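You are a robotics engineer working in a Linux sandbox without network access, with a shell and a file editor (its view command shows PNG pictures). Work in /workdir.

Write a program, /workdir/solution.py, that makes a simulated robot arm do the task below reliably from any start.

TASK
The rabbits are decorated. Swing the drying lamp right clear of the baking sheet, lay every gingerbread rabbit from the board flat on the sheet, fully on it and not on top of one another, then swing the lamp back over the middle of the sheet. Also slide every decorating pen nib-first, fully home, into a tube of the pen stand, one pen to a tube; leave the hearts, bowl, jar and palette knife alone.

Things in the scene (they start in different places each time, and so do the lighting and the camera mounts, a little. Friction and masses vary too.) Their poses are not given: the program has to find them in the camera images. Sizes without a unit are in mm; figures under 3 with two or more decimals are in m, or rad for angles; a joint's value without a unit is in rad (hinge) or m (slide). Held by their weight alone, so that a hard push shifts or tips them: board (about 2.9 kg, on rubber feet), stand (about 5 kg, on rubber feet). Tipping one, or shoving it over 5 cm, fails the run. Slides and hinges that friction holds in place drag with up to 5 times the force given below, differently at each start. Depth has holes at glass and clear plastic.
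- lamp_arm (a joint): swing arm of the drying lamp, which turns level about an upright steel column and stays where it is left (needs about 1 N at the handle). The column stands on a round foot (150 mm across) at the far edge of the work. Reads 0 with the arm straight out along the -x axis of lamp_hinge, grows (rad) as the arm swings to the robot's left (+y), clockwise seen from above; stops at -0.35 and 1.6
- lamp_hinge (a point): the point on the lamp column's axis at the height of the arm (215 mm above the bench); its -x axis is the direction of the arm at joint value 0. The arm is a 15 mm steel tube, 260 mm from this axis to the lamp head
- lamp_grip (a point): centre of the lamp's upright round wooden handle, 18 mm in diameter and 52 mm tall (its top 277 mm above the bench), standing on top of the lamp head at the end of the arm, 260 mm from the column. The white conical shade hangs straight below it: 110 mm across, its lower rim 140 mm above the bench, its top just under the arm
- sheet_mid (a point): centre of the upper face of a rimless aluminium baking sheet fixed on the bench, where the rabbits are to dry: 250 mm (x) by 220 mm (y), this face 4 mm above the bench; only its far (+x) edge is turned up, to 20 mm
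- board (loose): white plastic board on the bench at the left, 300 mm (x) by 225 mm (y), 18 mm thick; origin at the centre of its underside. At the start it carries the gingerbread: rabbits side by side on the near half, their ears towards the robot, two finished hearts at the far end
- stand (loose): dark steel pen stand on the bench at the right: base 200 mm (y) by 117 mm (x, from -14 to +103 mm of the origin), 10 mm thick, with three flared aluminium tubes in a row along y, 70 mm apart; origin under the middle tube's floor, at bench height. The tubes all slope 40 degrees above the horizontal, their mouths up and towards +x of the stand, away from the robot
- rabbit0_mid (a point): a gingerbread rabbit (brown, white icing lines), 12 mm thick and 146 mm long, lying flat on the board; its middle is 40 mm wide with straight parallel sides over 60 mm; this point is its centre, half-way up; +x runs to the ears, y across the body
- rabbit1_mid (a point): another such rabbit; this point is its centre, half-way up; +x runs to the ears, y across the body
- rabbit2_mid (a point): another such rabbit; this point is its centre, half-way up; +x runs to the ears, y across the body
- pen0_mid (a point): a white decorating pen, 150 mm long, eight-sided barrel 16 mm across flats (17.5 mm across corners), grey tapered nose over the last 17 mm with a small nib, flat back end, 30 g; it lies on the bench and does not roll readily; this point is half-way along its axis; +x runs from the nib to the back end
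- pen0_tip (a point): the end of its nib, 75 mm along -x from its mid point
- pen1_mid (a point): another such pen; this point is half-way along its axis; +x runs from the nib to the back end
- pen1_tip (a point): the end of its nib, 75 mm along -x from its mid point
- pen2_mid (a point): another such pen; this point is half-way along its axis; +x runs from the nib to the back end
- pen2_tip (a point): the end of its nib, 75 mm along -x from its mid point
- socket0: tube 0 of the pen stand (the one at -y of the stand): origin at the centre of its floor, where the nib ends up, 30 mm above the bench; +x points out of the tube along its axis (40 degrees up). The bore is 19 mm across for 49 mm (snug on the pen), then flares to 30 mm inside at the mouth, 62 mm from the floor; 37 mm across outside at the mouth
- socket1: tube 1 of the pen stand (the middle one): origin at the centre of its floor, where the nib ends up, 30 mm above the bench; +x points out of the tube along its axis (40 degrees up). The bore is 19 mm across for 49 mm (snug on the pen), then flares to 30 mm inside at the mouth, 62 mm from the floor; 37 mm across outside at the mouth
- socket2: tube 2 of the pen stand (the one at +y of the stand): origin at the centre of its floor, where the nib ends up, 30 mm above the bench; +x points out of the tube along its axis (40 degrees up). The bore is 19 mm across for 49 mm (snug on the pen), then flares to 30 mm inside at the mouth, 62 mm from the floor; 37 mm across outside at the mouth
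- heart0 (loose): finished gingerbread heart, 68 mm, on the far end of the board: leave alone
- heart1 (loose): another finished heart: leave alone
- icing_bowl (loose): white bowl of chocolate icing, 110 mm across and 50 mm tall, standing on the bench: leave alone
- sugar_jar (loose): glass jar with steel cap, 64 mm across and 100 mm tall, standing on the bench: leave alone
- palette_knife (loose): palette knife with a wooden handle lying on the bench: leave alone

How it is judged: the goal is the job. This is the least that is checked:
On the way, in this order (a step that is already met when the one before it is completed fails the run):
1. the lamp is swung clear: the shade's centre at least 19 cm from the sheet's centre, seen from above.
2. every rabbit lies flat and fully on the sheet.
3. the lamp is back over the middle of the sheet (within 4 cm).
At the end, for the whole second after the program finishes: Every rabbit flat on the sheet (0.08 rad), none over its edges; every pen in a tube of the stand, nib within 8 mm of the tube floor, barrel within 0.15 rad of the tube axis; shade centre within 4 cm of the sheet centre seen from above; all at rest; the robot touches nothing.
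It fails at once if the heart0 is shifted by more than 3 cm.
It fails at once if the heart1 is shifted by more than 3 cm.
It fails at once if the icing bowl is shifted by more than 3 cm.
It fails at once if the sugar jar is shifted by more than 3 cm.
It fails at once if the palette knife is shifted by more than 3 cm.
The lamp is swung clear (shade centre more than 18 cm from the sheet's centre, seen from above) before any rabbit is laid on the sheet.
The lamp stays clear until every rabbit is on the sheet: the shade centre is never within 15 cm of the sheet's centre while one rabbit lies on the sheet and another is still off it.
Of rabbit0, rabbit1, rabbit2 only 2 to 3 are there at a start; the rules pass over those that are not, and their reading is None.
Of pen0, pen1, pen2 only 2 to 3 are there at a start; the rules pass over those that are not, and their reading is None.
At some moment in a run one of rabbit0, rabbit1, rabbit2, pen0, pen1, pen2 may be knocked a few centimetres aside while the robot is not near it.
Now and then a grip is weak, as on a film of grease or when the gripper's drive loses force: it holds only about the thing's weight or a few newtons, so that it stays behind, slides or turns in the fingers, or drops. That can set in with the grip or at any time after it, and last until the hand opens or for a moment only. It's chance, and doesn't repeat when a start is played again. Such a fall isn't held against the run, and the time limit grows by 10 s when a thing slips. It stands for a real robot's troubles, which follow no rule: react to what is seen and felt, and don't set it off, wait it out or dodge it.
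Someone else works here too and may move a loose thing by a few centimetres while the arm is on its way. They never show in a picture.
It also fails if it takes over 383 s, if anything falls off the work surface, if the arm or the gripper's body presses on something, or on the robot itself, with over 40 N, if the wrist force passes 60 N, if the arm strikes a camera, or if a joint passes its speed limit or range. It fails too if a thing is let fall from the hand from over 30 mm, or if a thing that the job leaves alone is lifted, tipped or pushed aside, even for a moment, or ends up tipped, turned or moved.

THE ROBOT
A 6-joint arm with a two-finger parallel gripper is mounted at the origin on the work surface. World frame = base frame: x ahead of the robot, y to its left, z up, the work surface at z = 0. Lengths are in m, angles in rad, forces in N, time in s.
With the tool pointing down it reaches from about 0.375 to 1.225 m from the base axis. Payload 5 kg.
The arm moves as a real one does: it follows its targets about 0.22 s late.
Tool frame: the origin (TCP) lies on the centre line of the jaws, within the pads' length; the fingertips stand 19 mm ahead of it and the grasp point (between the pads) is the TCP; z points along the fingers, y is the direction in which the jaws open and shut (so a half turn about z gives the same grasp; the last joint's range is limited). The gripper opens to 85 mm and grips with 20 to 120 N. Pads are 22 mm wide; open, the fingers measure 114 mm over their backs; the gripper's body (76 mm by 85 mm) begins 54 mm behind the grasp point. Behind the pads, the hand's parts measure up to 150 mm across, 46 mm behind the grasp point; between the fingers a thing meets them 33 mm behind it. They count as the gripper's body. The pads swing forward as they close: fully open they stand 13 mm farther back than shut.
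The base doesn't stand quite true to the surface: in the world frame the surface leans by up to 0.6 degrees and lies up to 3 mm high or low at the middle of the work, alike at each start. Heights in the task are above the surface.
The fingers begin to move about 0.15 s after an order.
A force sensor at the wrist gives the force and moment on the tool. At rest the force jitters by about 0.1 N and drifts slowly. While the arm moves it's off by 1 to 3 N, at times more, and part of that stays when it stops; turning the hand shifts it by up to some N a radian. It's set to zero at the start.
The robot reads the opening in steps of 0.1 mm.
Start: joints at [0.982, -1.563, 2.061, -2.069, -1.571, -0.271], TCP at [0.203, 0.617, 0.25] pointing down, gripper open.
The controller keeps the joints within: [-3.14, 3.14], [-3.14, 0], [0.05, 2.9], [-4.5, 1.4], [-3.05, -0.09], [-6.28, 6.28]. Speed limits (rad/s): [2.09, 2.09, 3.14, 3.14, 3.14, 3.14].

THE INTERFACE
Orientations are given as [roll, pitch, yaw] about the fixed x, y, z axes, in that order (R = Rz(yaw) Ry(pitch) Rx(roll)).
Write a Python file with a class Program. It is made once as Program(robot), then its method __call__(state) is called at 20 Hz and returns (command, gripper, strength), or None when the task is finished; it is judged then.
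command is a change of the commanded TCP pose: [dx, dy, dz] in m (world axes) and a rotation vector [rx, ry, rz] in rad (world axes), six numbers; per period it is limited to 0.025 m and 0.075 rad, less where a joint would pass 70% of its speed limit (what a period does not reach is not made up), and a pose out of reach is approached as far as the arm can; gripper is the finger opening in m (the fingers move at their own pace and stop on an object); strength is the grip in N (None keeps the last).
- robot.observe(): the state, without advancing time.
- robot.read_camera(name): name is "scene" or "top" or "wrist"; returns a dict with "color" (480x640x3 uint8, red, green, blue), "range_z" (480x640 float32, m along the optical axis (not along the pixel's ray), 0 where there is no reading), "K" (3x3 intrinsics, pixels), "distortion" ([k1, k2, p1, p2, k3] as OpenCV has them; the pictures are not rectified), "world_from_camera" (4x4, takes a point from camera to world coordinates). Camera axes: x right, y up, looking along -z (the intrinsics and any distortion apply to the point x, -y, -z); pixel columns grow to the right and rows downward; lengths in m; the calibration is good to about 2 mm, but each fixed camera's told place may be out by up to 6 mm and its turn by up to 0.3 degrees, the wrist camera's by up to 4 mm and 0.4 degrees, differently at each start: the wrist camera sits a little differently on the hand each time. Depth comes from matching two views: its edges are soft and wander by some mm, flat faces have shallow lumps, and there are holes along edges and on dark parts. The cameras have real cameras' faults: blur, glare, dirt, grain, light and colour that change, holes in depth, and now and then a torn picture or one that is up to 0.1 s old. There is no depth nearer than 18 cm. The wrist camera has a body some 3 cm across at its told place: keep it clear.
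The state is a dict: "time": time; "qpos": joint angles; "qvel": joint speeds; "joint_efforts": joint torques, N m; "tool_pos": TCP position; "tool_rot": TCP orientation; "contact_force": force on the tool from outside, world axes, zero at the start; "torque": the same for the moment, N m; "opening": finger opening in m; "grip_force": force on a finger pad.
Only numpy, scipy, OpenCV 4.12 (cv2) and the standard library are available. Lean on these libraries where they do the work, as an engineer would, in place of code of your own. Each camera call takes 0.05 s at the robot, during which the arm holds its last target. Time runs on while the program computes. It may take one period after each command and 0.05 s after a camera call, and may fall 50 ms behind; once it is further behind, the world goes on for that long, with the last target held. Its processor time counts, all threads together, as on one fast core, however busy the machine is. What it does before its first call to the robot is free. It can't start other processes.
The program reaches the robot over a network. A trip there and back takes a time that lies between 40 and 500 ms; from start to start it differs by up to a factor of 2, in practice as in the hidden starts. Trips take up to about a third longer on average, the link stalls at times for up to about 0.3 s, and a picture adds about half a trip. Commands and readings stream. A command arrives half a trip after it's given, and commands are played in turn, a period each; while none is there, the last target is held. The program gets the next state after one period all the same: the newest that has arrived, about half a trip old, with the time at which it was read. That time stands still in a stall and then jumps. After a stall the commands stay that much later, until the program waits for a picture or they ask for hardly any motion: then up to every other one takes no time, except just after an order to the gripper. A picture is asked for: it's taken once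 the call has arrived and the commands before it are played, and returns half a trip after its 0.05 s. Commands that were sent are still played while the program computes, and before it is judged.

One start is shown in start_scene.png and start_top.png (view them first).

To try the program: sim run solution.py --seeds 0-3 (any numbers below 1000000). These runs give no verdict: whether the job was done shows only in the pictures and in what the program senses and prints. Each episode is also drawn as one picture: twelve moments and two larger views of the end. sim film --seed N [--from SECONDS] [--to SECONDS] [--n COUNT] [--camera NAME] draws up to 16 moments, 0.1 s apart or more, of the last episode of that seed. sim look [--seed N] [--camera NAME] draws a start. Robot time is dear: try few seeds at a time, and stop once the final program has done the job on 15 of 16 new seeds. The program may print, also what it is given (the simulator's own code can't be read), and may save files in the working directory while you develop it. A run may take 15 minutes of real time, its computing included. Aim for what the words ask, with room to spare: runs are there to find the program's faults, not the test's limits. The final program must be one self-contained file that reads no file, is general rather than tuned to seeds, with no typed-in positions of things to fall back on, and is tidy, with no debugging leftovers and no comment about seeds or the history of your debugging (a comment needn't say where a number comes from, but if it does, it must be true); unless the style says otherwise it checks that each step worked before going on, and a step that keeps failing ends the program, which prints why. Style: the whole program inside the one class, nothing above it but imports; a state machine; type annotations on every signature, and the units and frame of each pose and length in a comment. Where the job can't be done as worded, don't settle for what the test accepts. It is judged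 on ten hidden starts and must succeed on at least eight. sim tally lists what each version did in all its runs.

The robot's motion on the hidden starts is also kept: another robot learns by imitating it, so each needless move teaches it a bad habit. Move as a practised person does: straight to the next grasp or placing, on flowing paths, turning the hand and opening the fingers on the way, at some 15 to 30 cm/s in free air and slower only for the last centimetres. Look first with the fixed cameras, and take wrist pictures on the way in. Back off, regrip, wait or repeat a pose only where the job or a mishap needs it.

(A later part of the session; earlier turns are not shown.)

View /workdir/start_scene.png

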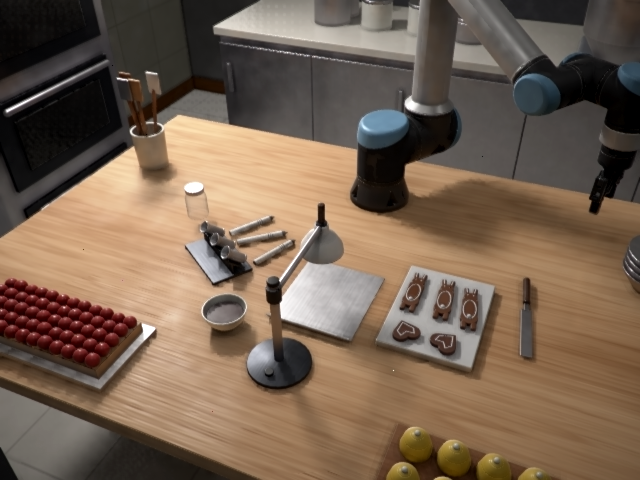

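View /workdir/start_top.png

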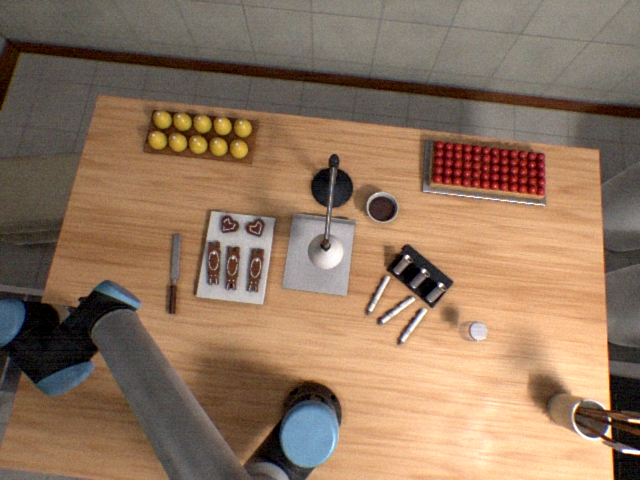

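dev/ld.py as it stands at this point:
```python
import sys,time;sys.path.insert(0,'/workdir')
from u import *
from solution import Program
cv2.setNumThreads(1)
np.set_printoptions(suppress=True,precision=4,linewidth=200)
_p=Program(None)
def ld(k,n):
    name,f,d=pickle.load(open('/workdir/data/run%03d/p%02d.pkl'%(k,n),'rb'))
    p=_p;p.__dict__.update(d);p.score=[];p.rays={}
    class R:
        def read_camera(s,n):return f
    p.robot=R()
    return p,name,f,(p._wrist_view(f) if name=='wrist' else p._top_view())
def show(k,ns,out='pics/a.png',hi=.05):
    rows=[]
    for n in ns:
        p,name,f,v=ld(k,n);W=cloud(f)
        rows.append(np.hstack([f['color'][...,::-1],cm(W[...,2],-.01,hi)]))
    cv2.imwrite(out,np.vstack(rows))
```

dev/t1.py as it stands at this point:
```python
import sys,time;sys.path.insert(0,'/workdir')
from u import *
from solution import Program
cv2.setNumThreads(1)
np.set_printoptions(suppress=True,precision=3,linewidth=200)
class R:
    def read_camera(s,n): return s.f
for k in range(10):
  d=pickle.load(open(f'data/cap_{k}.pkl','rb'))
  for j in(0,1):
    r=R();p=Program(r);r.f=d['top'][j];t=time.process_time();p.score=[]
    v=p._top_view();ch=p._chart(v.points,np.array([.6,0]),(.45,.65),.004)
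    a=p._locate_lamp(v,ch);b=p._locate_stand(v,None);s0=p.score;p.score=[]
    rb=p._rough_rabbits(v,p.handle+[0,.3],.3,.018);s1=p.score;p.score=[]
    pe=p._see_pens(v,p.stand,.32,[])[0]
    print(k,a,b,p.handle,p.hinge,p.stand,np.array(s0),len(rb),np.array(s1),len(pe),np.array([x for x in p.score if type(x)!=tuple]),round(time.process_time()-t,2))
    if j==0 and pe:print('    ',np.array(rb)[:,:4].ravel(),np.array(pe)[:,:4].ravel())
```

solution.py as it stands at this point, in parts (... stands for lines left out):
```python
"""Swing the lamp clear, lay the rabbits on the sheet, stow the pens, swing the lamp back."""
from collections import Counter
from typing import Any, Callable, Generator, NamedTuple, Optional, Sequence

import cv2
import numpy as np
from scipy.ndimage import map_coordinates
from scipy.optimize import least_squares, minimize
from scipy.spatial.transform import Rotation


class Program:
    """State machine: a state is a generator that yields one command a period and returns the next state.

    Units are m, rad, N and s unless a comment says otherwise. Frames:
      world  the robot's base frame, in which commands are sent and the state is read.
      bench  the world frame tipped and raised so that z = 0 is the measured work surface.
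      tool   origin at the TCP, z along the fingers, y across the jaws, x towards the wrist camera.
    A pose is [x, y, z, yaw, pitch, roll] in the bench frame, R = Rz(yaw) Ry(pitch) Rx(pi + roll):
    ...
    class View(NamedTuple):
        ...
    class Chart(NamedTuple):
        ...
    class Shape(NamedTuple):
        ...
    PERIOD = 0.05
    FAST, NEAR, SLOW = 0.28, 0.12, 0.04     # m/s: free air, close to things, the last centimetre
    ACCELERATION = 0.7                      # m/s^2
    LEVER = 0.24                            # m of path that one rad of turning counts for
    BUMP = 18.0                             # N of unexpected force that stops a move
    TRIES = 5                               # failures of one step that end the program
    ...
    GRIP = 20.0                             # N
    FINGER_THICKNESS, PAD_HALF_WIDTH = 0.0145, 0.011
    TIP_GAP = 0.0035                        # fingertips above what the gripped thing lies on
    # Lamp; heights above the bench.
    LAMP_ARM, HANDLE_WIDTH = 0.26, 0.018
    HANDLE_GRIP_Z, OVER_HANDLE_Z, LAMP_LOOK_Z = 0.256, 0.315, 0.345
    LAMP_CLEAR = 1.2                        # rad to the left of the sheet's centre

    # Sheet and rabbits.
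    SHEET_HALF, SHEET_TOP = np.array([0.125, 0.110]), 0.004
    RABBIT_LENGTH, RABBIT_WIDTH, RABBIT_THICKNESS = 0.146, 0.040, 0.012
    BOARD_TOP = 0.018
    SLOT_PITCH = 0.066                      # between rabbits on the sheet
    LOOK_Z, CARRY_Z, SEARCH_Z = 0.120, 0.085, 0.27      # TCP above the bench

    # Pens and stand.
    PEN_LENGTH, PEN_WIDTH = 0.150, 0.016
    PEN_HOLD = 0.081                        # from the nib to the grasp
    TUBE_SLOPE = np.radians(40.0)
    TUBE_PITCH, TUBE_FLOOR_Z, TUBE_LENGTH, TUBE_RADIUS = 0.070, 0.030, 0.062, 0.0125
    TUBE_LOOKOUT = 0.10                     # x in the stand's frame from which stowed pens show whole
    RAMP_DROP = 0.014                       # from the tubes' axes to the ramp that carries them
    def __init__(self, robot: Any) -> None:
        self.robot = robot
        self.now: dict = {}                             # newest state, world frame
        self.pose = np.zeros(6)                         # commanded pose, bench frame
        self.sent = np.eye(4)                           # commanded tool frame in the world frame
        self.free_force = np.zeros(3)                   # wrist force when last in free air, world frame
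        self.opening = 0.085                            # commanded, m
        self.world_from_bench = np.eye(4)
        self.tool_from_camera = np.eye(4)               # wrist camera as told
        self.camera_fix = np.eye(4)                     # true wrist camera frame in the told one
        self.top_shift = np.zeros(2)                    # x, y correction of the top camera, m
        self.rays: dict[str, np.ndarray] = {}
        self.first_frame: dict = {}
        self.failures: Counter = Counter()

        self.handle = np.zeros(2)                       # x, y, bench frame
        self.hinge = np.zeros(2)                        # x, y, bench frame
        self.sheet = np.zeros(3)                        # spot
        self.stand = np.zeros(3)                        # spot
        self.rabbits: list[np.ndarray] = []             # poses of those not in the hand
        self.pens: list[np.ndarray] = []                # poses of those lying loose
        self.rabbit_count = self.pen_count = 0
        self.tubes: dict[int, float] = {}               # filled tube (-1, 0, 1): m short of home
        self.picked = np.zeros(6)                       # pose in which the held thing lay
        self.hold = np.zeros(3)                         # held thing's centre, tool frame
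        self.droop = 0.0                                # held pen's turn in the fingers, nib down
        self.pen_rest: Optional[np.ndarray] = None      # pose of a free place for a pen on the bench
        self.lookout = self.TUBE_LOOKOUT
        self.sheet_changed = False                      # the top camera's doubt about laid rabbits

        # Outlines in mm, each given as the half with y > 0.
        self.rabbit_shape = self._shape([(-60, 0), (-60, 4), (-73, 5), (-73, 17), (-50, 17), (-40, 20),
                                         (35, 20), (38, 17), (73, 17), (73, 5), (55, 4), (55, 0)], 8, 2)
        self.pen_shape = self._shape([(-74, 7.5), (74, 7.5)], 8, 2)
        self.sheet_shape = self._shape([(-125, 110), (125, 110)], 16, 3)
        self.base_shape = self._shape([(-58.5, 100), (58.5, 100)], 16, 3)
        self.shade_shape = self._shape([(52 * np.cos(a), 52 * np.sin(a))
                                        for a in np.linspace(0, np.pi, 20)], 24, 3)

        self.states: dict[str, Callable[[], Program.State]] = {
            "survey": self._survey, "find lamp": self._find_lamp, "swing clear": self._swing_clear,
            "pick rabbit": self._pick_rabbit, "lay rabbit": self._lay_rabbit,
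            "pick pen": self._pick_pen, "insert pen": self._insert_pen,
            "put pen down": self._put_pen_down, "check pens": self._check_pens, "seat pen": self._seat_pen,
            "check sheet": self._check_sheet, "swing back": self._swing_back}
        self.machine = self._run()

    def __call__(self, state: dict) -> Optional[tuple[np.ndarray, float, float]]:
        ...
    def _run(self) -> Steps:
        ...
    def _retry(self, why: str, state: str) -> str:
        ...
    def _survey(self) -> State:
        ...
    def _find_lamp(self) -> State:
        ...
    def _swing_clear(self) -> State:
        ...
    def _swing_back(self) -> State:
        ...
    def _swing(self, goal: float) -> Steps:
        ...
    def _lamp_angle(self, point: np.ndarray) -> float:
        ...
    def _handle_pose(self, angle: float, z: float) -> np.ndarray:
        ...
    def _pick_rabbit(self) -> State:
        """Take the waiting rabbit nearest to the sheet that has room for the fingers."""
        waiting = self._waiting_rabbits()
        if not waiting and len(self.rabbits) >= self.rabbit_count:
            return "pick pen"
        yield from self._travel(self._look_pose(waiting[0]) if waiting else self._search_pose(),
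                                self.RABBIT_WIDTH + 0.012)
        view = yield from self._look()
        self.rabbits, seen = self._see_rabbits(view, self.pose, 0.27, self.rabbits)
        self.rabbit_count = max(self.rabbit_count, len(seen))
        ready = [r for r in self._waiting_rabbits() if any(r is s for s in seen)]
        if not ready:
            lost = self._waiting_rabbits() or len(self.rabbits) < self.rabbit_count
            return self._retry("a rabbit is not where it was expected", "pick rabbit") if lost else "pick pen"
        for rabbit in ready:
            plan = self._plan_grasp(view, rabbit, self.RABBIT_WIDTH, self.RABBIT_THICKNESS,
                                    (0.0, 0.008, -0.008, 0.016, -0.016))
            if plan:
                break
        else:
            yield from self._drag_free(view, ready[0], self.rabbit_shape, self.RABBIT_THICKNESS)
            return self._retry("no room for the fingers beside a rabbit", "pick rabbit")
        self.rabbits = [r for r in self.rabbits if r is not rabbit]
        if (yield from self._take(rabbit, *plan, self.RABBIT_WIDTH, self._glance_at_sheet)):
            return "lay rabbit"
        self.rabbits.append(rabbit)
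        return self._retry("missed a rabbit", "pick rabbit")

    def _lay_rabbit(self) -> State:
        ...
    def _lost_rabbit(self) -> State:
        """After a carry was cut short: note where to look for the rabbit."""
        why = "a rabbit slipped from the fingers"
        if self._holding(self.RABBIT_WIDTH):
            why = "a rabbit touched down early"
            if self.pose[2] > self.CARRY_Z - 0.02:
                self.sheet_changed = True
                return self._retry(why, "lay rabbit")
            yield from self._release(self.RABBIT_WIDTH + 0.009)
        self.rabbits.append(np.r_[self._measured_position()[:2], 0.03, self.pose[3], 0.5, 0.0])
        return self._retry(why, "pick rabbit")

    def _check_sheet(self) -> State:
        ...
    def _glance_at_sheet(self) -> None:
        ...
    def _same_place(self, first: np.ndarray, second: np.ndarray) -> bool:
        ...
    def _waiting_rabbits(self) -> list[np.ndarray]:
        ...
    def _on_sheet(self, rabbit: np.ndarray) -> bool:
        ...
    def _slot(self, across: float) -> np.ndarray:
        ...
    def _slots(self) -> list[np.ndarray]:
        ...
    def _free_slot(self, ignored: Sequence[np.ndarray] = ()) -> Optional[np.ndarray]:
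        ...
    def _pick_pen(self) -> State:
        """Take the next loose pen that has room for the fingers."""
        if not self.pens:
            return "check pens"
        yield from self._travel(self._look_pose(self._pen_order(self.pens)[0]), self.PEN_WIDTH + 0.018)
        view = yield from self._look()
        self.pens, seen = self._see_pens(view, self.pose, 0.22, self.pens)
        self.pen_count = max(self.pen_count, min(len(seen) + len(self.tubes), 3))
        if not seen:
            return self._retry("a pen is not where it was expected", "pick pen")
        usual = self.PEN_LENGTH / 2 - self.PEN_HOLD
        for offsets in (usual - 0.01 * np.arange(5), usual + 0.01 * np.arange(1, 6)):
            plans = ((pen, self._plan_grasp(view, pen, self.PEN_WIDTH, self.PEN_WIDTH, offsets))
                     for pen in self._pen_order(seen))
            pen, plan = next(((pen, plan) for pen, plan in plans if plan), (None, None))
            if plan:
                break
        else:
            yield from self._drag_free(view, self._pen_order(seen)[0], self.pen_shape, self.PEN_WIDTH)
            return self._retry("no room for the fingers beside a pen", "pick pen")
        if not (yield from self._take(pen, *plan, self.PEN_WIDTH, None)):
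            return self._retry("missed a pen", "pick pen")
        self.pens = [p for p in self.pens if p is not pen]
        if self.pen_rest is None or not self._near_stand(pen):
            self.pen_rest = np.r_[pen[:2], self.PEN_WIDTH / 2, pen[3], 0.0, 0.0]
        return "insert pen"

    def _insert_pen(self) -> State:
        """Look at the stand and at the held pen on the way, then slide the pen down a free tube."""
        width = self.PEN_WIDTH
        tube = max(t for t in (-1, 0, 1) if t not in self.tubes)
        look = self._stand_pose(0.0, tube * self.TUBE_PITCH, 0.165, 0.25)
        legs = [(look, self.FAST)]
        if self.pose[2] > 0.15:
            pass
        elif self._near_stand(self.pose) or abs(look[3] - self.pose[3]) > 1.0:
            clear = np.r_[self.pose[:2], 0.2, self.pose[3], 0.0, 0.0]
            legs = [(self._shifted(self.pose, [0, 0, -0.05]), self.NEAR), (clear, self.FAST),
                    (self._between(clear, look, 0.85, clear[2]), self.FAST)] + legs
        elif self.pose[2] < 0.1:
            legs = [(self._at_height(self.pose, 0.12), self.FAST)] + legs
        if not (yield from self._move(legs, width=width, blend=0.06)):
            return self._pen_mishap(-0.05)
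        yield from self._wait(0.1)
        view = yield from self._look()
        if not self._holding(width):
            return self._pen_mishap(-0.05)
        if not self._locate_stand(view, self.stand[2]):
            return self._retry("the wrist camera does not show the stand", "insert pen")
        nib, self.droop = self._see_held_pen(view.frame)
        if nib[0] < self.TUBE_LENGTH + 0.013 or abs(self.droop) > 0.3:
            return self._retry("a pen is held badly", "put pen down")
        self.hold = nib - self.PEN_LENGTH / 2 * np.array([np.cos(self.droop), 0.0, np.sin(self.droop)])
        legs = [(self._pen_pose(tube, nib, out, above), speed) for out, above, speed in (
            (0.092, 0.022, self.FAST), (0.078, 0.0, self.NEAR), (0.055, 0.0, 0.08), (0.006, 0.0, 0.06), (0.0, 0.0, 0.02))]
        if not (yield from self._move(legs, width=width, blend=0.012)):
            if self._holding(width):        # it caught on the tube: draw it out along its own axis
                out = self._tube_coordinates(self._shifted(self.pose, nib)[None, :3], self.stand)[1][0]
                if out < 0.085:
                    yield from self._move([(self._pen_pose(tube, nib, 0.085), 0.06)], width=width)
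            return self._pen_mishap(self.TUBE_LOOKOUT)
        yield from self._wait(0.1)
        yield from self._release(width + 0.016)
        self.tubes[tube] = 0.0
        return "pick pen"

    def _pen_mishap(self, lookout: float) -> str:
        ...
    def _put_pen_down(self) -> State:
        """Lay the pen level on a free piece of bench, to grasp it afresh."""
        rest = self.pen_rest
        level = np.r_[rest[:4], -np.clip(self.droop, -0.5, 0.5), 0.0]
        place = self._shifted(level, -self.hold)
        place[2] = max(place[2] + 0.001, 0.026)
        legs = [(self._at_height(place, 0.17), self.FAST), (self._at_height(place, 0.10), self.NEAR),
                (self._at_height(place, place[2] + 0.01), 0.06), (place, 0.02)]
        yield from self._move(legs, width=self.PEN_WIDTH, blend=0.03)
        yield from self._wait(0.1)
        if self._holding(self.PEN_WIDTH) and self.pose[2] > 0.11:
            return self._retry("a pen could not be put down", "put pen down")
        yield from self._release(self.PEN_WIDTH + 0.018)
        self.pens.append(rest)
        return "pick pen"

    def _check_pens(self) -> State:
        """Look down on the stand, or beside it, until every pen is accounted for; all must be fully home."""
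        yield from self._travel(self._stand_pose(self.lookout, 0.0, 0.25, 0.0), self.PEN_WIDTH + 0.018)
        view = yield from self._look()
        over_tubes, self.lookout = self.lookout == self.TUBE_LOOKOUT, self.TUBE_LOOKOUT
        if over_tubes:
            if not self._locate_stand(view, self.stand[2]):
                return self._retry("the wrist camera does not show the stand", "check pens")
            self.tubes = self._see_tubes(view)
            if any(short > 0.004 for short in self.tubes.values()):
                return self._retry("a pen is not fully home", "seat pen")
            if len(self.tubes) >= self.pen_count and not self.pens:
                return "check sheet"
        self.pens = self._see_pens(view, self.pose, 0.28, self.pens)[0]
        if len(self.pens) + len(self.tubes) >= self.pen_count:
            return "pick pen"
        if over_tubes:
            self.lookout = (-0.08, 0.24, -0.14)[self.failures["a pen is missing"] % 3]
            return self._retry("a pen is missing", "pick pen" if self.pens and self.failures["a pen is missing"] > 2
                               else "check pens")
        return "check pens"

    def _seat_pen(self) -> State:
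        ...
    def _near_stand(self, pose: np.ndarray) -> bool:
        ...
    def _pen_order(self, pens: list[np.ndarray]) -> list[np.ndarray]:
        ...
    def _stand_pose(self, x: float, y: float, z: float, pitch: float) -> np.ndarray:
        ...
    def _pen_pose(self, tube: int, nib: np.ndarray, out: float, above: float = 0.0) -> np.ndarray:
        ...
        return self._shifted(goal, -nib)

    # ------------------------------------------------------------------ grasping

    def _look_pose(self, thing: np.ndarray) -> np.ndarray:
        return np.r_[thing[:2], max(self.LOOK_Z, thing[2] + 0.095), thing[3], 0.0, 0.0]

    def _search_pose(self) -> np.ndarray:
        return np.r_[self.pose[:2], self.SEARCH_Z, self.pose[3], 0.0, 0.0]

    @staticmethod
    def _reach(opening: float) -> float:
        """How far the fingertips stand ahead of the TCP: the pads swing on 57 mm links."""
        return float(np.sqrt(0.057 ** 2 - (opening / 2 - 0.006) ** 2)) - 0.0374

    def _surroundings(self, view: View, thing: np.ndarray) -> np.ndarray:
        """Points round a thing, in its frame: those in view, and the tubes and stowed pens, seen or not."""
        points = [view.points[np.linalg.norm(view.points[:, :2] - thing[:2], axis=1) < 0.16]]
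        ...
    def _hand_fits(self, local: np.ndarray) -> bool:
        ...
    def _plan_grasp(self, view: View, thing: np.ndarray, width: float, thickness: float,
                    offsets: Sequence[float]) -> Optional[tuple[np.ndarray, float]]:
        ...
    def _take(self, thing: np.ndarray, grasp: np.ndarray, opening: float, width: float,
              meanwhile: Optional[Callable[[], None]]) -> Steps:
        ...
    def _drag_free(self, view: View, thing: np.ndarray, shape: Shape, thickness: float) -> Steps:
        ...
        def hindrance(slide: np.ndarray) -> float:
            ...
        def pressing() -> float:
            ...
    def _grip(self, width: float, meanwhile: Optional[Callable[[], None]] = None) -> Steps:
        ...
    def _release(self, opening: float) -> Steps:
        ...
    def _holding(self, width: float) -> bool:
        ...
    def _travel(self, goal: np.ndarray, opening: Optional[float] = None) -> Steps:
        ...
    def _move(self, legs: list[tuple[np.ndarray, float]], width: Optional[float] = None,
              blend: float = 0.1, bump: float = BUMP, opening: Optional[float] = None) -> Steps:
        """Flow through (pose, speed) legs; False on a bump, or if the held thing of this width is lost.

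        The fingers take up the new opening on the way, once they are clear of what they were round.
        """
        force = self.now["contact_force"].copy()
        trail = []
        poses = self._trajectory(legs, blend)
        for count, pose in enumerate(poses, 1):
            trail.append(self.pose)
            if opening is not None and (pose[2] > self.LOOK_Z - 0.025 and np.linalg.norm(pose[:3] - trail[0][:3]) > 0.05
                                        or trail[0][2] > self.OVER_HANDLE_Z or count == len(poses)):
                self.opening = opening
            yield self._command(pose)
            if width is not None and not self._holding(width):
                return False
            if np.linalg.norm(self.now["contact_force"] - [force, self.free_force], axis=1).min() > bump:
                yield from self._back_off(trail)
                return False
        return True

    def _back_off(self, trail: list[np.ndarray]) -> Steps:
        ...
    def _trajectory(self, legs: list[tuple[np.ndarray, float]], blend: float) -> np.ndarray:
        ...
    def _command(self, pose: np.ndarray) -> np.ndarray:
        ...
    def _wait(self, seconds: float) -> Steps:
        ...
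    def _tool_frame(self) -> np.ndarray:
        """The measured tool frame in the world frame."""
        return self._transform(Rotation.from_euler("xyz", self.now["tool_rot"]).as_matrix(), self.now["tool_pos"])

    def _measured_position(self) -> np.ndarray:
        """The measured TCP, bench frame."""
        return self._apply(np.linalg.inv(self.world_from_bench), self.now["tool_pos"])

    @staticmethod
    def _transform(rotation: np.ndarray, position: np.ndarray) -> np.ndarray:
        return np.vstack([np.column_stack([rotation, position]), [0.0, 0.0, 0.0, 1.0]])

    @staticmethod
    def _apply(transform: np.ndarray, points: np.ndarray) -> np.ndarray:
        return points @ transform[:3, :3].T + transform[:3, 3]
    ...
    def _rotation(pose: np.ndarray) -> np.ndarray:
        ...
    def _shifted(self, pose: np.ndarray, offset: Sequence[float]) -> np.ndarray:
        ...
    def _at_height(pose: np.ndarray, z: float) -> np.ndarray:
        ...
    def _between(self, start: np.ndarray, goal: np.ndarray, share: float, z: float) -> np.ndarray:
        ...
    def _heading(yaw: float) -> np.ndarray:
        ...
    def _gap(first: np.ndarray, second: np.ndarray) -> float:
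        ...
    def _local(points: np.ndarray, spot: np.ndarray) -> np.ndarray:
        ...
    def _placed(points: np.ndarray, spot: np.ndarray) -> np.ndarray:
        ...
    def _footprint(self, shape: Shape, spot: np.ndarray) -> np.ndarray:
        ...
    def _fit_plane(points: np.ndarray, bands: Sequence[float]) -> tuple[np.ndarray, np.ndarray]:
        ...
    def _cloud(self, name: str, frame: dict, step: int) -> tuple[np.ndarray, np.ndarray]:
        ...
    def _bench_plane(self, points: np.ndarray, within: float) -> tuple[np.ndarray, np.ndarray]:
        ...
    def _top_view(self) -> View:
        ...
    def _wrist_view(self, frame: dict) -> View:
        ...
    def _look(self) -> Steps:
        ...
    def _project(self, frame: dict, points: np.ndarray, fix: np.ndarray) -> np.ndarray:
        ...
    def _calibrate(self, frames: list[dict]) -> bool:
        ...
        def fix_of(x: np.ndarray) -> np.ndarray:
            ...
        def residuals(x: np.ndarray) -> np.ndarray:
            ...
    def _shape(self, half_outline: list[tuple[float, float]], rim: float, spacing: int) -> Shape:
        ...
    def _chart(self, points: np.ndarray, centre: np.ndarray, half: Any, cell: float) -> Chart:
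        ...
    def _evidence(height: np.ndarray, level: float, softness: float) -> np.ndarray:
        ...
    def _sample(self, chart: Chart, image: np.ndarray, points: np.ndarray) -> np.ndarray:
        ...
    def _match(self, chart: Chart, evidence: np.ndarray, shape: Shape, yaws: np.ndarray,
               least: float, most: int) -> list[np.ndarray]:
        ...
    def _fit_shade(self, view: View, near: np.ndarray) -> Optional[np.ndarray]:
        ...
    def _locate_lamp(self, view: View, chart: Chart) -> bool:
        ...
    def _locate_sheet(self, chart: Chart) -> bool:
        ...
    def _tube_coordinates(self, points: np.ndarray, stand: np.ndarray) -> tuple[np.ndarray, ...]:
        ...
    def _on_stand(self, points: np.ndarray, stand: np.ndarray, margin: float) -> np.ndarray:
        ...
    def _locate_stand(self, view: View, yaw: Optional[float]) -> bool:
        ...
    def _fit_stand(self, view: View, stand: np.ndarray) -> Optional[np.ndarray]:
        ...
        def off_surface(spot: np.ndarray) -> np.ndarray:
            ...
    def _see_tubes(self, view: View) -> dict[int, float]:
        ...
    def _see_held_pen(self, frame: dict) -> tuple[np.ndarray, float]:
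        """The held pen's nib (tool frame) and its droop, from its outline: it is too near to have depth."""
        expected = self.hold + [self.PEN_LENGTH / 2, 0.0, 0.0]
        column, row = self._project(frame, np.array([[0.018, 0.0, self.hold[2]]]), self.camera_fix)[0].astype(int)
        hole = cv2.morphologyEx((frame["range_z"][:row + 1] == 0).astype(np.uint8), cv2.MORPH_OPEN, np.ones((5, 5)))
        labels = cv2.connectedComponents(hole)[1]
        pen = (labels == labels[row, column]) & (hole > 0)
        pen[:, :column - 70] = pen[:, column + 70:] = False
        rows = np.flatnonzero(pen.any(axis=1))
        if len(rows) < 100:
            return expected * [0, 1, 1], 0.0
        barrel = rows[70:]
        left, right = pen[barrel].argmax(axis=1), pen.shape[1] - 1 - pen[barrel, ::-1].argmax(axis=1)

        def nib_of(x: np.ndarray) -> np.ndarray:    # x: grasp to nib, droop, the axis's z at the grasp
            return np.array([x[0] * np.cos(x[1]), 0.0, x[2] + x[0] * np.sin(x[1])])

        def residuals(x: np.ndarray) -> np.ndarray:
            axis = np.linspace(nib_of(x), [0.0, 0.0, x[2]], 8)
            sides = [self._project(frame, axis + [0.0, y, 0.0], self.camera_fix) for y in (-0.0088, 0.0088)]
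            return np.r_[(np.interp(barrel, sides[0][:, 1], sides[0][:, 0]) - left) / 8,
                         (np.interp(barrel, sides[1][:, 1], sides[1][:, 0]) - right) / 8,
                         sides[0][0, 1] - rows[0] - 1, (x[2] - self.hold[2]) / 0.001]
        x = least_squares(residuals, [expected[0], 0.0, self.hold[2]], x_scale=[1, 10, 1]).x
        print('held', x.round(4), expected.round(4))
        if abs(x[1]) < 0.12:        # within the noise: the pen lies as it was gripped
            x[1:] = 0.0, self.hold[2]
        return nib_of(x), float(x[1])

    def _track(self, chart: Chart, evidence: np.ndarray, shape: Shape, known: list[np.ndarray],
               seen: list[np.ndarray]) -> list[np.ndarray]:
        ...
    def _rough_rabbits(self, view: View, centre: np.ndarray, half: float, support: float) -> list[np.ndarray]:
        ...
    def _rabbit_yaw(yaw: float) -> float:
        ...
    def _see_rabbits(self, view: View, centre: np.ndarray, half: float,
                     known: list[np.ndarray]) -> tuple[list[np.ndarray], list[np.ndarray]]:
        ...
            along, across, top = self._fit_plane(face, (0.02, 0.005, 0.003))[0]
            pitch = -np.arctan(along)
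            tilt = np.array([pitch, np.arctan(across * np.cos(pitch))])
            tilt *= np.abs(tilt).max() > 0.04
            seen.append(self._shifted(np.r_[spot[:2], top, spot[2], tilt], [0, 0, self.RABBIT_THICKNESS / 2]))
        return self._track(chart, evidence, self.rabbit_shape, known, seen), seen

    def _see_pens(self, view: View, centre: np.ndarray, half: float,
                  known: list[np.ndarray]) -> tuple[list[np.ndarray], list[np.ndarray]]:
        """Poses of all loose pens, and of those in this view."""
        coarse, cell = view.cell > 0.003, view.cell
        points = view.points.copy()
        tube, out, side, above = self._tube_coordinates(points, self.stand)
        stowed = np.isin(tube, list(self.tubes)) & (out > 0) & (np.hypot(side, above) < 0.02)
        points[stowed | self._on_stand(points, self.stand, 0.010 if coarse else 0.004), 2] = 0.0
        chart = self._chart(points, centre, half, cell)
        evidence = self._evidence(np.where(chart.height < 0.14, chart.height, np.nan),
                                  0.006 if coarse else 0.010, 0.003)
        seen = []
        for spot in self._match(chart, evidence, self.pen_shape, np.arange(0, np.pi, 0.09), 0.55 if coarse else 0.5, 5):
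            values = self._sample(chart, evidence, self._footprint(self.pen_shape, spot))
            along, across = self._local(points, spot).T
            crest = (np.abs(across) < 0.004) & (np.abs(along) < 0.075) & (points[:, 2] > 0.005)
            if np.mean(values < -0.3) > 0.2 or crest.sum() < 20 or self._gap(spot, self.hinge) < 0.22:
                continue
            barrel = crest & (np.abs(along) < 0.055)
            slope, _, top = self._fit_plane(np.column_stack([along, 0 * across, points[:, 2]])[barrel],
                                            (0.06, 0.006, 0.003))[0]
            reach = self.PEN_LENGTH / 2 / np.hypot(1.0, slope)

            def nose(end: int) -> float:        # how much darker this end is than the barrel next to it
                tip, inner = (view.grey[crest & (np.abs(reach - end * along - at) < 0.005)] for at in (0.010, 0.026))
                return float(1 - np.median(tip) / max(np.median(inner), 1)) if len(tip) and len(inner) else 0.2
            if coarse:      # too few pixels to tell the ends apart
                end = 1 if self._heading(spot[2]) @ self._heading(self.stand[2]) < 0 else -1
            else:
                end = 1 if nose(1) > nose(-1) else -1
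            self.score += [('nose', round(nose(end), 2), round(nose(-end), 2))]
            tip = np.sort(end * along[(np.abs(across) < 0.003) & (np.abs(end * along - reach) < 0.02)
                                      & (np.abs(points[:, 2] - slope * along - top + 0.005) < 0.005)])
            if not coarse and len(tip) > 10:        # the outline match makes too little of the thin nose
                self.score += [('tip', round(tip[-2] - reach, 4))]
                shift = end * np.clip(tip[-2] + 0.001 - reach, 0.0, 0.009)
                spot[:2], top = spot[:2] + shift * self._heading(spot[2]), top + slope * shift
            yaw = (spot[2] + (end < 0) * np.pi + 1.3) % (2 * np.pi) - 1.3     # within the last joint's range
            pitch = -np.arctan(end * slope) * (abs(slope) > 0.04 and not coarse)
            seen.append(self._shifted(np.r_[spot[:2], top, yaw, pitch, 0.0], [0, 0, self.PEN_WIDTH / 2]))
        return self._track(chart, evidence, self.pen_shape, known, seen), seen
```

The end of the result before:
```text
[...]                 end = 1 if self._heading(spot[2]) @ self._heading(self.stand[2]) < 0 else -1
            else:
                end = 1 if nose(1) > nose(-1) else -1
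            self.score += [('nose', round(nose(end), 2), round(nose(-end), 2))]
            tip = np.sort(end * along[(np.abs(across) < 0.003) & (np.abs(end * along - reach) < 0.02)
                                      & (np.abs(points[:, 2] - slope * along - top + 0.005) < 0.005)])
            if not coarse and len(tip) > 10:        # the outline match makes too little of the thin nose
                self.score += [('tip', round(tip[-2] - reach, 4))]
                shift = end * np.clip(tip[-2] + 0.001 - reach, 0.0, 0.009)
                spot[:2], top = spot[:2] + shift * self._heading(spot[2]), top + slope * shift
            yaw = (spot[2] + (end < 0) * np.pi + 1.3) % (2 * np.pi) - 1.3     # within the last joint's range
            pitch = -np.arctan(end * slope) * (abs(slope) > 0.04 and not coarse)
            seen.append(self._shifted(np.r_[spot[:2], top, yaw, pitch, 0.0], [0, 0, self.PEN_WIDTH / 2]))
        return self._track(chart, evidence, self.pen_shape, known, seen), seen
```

```bash
cd /workdir; python3 - <<'E'
s=open('solution.py').read()
def rep(a,b,n=1):
    global s
    assert s.count(a)>=1,a
    s=s.replace(a,b)
def cut(a,b,new):
    global s
    i=s.index(a);j=s.index(b,i);s=s[:i]+new+s[j:]
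s=s[s.index('from collections'):]
rep('''    """State machine: a state''','''    """Swing the lamp clear, lay the rabbits on the sheet, stow the pens, swing the lamp back.

    A state machine: a state''')
rep("    RABBIT_LENGTH, RABBIT_WIDTH, RABBIT_THICKNESS = 0.146, 0.040, 0.012","    RABBIT_WIDTH, RABBIT_THICKNESS = 0.040, 0.012")
cut('''        yield from self._travel(self._look_pose(waiting[0])''','''        for rabbit in ready:''','''        why = "a rabbit is not where it was expected"
        across = (0.17, 0.0, 0.34)[self.failures[why] % 3]      # search between, over the sheet, over the board
        look = self._look_pose(waiting[0]) if waiting else self._at_height(self._slot(across), self.SEARCH_Z)
        yield from self._travel(look, self.RABBIT_WIDTH + 0.012)
        view = yield from self._look()
        self.rabbits, seen = self._see_rabbits(view, self.pose, 0.27, self.rabbits)
        self.rabbit_count = max(self.rabbit_count, len(seen))
        fresh = [r for r in self._waiting_rabbits() if any(r is s for s in seen)]
        ready = [r for r in fresh if self._in_full_view(r)]
        if not ready:
            if waiting and not fresh:
                self.rabbits = self._without(self.rabbits, waiting[0])
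            if fresh or len(self.rabbits) >= self.rabbit_count:
                return self._retry("a rabbit has moved", "pick rabbit")
            return self._retry(why, "pick rabbit")
''')
rep("self.rabbits = [r for r in self.rabbits if r is not rabbit]","self.rabbits = self._without(self.rabbits, rabbit)")
rep("self.pens = [p for p in self.pens if p is not pen]","self.pens = self._without(self.pens, pen)")
rep("0.03, self.pose[3], 0.5, 0.0])","0.04, self.pose[3], 0.0, 0.0])")
rep('''            return "pick pen"
        why =''','''            return "check sheet" if self.pens_home else "pick pen"
        why =''')
rep('''                return "check sheet"
        self.pens =''','''                self.pens_home = True
                return "check sheet"
        self.pens =''')
rep("        self.lookout = self.TUBE_LOOKOUT\n        self.sheet_changed","        self.lookout = self.TUBE_LOOKOUT                # x in the stand's frame of the next look for pens\n        self.pens_home = False\n        self.sheet_changed")
cut('''        yield from self._travel(self._look_pose(self._pen_order''','''        usual =''','''        target = self._pen_order(self.pens)[0]
        yield from self._travel(self._look_pose(target), self.PEN_WIDTH + 0.018)
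        view = yield from self._look()
        self.pens, seen = self._see_pens(view, self.pose, 0.22, self.pens)
        self.pen_count = max(self.pen_count, min(len(seen) + len(self.tubes), 3))
        ready = self._pen_order([pen for pen in seen if self._in_full_view(pen)])
        if not ready:
            self.pens = self._without(self.pens, target)
            return self._retry("a pen has moved", "pick pen")
''')
rep('''            plans = ((pen, self._plan_grasp(view, pen, self.PEN_WIDTH, self.PEN_WIDTH, offsets))
                     for pen in self._pen_order(seen))''','''            plans = ((pen, self._plan_grasp(view, pen, self.PEN_WIDTH, self.PEN_WIDTH, offsets)) for pen in ready)''')
rep("self._pen_order(seen)[0], self.pen_shape","ready[0], self.pen_shape")
rep('''        if self.pose[2] > 0.15:
            pass
        elif self._near_stand(self.pose) or abs(look[3] - self.pose[3]) > 1.0:''','''        if self.pose[2] < 0.16 and (self._near_stand(self.pose) or abs(look[3] - self.pose[3]) > 1.0):''')
rep('''            (0.092, 0.022, self.FAST), (0.078, 0.0, self.NEAR), (0.055, 0.0, 0.08), (0.006, 0.0, 0.06), (0.0, 0.0, 0.02))]''','''            (0.092, 0.022, self.FAST), (0.078, 0.0, self.NEAR), (0.055, 0.0, 0.08),
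            (0.006, 0.0, 0.06), (0.0, 0.0, 0.02))]''')
rep('''        """Lay the pen level on a free piece of bench, to grasp it afresh."""''','''        """Lay the pen on a free piece of bench to grasp it afresh, backing in so that a hanging nib trails."""''')
rep('''        legs = [(self._at_height(place, 0.17), self.FAST), (self._at_height(place, 0.10), self.NEAR),
                (self._at_height(place, place[2] + 0.01), 0.06), (place, 0.02)]''','''        ahead = self._shifted(place, [0.05, 0.0, 0.0])
        legs = [(self._at_height(ahead, 0.17), self.FAST), (self._at_height(ahead, 0.10), self.NEAR),
                (self._at_height(place, place[2] + 0.01), 0.07), (place, 0.02)]''')
cut('''    def _search_pose(''','''    @staticmethod
    def _reach''','''    def _in_full_view(self, thing: np.ndarray) -> bool:
        """Whether the hand is close enough above a thing for the wrist camera to show all that is beside it."""
        along, across = self._local(thing[None, :2], self.pose[[0, 1, 3]])[0]
        return self.pose[2] < thing[2] + 0.16 and -0.035 < along < 0.06 and abs(across) < 0.095

    @staticmethod
    def _without(things: list[np.ndarray], thing: np.ndarray) -> list[np.ndarray]:
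        return [other for other in things if other is not thing]

''')
rep('''            if width is not None and not self._holding(width):
                return False
''','''            if width is not None and not self._holding(width):
                if pose[2] < self._measured_position()[2]:      # do not come down on the fallen thing
                    yield from self._back_off(trail)
                return False
''')
cut('''    def _see_pens(''','''        return self._track(chart, evidence, self.pen_shape''','''    def _see_pens(self, view: View, centre: np.ndarray, half: float,
                  known: list[np.ndarray]) -> tuple[list[np.ndarray], list[np.ndarray]]:
        """Poses of all loose pens, and of those in this view: thin white things that are not part of the stand."""
        rough = view.cell > 0.003
        points = view.points.copy()
        tube, out, side, above = self._tube_coordinates(points, self.stand)
        stowed = np.isin(tube, list(self.tubes)) & (out > 0) & (np.hypot(side, above) < 0.02)
        points[stowed | self._on_stand(points, self.stand, 0.010 if rough else 0.004), 2] = 0.0
        chart = self._chart(points, centre, half, view.cell)
        evidence = self._evidence(np.where(chart.height < 0.14, chart.height, np.nan), 0.006 if rough else 0.010, 0.003)
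        disc = cv2.getStructuringElement(cv2.MORPH_ELLIPSE, (int(0.037 / view.cell) | 1,) * 2)
        evidence[cv2.morphologyEx((evidence > 0).astype(np.uint8), cv2.MORPH_OPEN, disc) > 0] = -1      # too wide
        seen = []
        for spot in self._match(chart, evidence, self.pen_shape, np.arange(0, np.pi, 0.09), 0.55 if rough else 0.5, 5):
            solid = np.mean(self._sample(chart, evidence, self._footprint(self.pen_shape, spot)) < -0.3) < 0.2
            lip = self._gap(spot, self.hinge) < 0.2     # the sheet's turned-up edge looks like a pen
            pen = self._pen_at(view._replace(points=points), spot, rough) if solid and not lip else None
            if pen is not None:
                seen.append(pen)
''')
s=s.rstrip('\n')+'''

    def _pen_at(self, view: View, spot: np.ndarray, rough: bool) -> Optional[np.ndarray]:
        """The pose of the pen that was matched at a spot, with its slope and its nib's end; None if it is no pen."""
        along, across = self._local(view.points, spot).T
        z = view.points[:, 2]
        crest = (np.abs(across) < 0.004) & (z > 0.005)
        barrel = crest & (np.abs(along) < 0.055)
        beside = (np.abs(np.abs(across) - 0.025) < 0.012) & (np.abs(along) < 0.055)
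        if barrel.sum() < 15 or beside.sum() < 15:
            return None
        slope, _, top = self._fit_plane(np.column_stack([along, 0 * across, z])[barrel], (0.06, 0.006, 0.003))[0]
        if rough:       # too few pixels to tell the ends apart: this only aims the wrist camera
            end, slope = (1 if self._heading(spot[2]) @ self._heading(self.stand[2]) < 0 else -1), 0.0
        else:
            self.score += [('white', round(np.median(view.grey[barrel]) / np.median(view.grey[beside]), 2))]
            if np.median(view.grey[barrel]) < 0.85 * np.median(view.grey[beside]):
                return None
            reach = self.PEN_LENGTH / 2 / np.hypot(1.0, slope)

            def greyness(way: int) -> float:        # how much darker an end is than the barrel next to it
                tip, inner = (view.grey[crest & (np.abs(reach - way * along - at) < 0.004)] for at in (0.007, 0.026))
                return 1 - np.median(tip) / max(np.median(inner), 1) if min(len(tip), len(inner)) > 8 else 0.14
            end = max((1, -1), key=greyness)
            self.score += [('nose', round(greyness(end), 2), round(greyness(-end), 2))]
            nose = np.sort(end * along[crest & (np.abs(end * along - reach) < 0.02)
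                                       & (np.abs(z - slope * along - top + 0.005) < 0.005)])
            if len(nose) > 10:      # the outline match makes too little of the thin nose
                shift = end * np.clip(nose[-2] + 0.001 - reach, 0.0, 0.009)
                spot, top = spot + np.r_[shift * self._heading(spot[2]), 0.0], top + slope * shift
        yaw = (spot[2] + (end < 0) * np.pi + 1.3) % (2 * np.pi) - 1.3       # within the last joint's range
        pitch = -np.arctan(end * slope) if abs(slope) > 0.04 else 0.0
        return self._shifted(np.r_[spot[:2], top, yaw, pitch, 0.0], [0, 0, self.PEN_WIDTH / 2])
'''
rep('''        if len(rows) < 100:
            return expected * [0, 1, 1], 0.0''','''        if len(rows) < 100 or pen[rows[8]].sum() > 0.7 * pen[rows[80]].sum():      # no nib ahead of the fingers
            return np.zeros(3), 0.0''')
rep("for y in (-0.0088, 0.0088)]","for y in (-0.0094, 0.0094)]")
open('solution.py','w').write(s)
E
python3 - <<'E'
import sys,glob;sys.path.insert(0,'dev')
from ld import *
for k in (1,2,3,5):
  for n in range(3,len(glob.glob('data/run%03d/p*'%k))):
    p,name,f,v=ld(k,n)
    if name=='wrist' and p.cur in('pick pen','check pens'):
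        print(k,n,np.array(p._see_pens(v,p.pose,.22,[])[1])[...,:4].ravel(),[x if type(x)!=tuple else (x[0],*map(float,x[1:])) for x in p.score if type(x)==tuple],np.array([x for x in p.score if type(x)!=tuple]))
    if p.cur=='insert pen':p._see_held_pen(f)
E
python3 dev/t1.py | grep -E "True|False" | cut -c85-200
```

```text
1 11 [ 0.398  -0.1799  0.0083  2.3395  0.3544 -0.2466  0.0081  2.6181] [('white', 1.35), ('nose', 0.36, 0.08), ('white', 1.27), ('nose', 0.41, 0.14)] [0.86 0.63]
held [ 0.0869 -0.0318  0.015 ] [0.081  0.     0.0151]
1 13 [ 0.3104 -0.2999  0.0083  2.6092  0.356  -0.2458  0.0083  2.6388] [('white', 1.28), ('nose', 0.38, 0.05), ('white', 1.28), ('nose', 0.39, 0.1)] [0.81 0.82]
2 9 [ 0.3269 -0.3134  0.009   2.4084  0.3652 -0.2531  0.0089  2.5642] [('white', 1.31), ('nose', 0.46, 0.09), ('white', 1.4), ('nose', 0.49, 0.09)] [0.82 0.85]
held [ 0.0822 -0.0367  0.0149] [0.081  0.     0.0151]
2 11 [ 0.3273 -0.3127  0.0091  2.4072] [('white', 1.31), ('nose', 0.48, 0.06)] [0.86]
held [ 0.0809 -0.0451  0.0151] [ 0.081  -0.      0.0151]
held [ 0.0808 -0.0438  0.0151] [ 0.081  -0.      0.0151]
2 14 [] [] []
3 9 [ 0.3982 -0.1801  0.0085  2.3405  0.3542 -0.2461  0.0083  2.6269] [('white', 1.37), ('nose', 0.38, 0.08), ('white', 1.28), ('nose', 0.38, 0.14)] [0.86 0.64]
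held [ 0.0806 -0.0304  0.0152] [0.081  0.     0.0151]
3 11 [ 0.3096 -0.2993  0.0086  2.6174  0.3631 -0.2497  0.0085 -0.5086] [('white', 1.26), ('nose', 0.37, 0.31), ('white', 1.28), ('nose', 0.42, 0.39)] [0.83 0.82]
held [ 0.0812 -0.0324  0.0153] [0.081  0.     0.0151]
held [ 0.0814 -0.0261  0.0149] [0.081  0.     0.0151]
held [ 0.0814 -0.0252  0.015 ] [0.081  0.     0.0151]
held [ 0.0812 -0.0326  0.015 ] [0.081  0.     0.0151]
held [ 0.0812 -0.03    0.0151] [0.081  0.     0.0151]
5 10 [ 0.3905 -0.1239  0.0076  2.618   0.3601 -0.238   0.0075  2.7036] [('white', 1.28), ('nose', 0.46, 0.08), ('white', 1.29), ('nose', 0.43, 0.14)] [0.81 0.63 0.43]
5 11 [] [] [0.62]
5 12 [] [] [0.62]
5 13 [] [] [0.63]
5 14 [] [] [0.63]
5 15 [] [] [0.63]
0.96] 3 [0.72 0.69 0.67] 2 [0.65 0.63 0.45] 0.63
0.97] 3 [0.74 0.67 0.7 ] 2 [0.68 0.65 0.48] 0.63
0.98] 3 [0.72 0.7  0.62] 3 [0.7  0.68 0.67] 0.62
0.98] 3 [0.68 0.67 0.67] 3 [0.7  0.66 0.64] 0.63
0.96] 3 [0.69 0.69 0.64] 2 [0.72 0.73 0.51] 0.62
0.97] 3 [0.67 0.65 0.65] 2 [0.7  0.69 0.53] 0.61
8 0.98] 3 [0.7  0.73 0.73] 3 [0.71 0.7  0.65] 0.63
7 0.97] 3 [0.7  0.71 0.67] 3 [0.7  0.74 0.62] 0.66
0.97] 2 [0.72 0.7  0.4 ] 3 [0.72 0.7  0.64] 0.65
0.96] 2 [0.73 0.63 0.38] 3 [0.69 0.71 0.67] 0.63
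7 0.97] 3 [0.65 0.64 0.69] 3 [0.72 0.7  0.59] 0.62
7 0.96] 3 [0.66 0.66 0.7 ] 3 [0.73 0.7  0.63] 0.66
0.97] 2 [0.68 0.64 0.42] 2 [0.69 0.63 0.43] 0.62
0.97] 2 [0.66 0.65 0.38] 2 [0.69 0.71 0.47 0.48] 0.65
0.96] 3 [0.7  0.68 0.7 ] 2 [0.72 0.68] 0.63
0.98] 3 [0.73 0.66 0.6 ] 2 [0.67 0.66] 0.62
0.97] 3 [0.71 0.69 0.68] 3 [0.72 0.67 0.66 0.48] 0.63
0.96] 3 [0.68 0.65 0.57] 3 [0.66 0.69 0.63 0.44] 0.66
0.97] 3 [0.73 0.69 0.68] 3 [0.71 0.67 0.69 0.48] 0.65
8] 3 [0.71 0.71 0.67] 3 [0.68 0.69 0.67 0.47] 0.62
```

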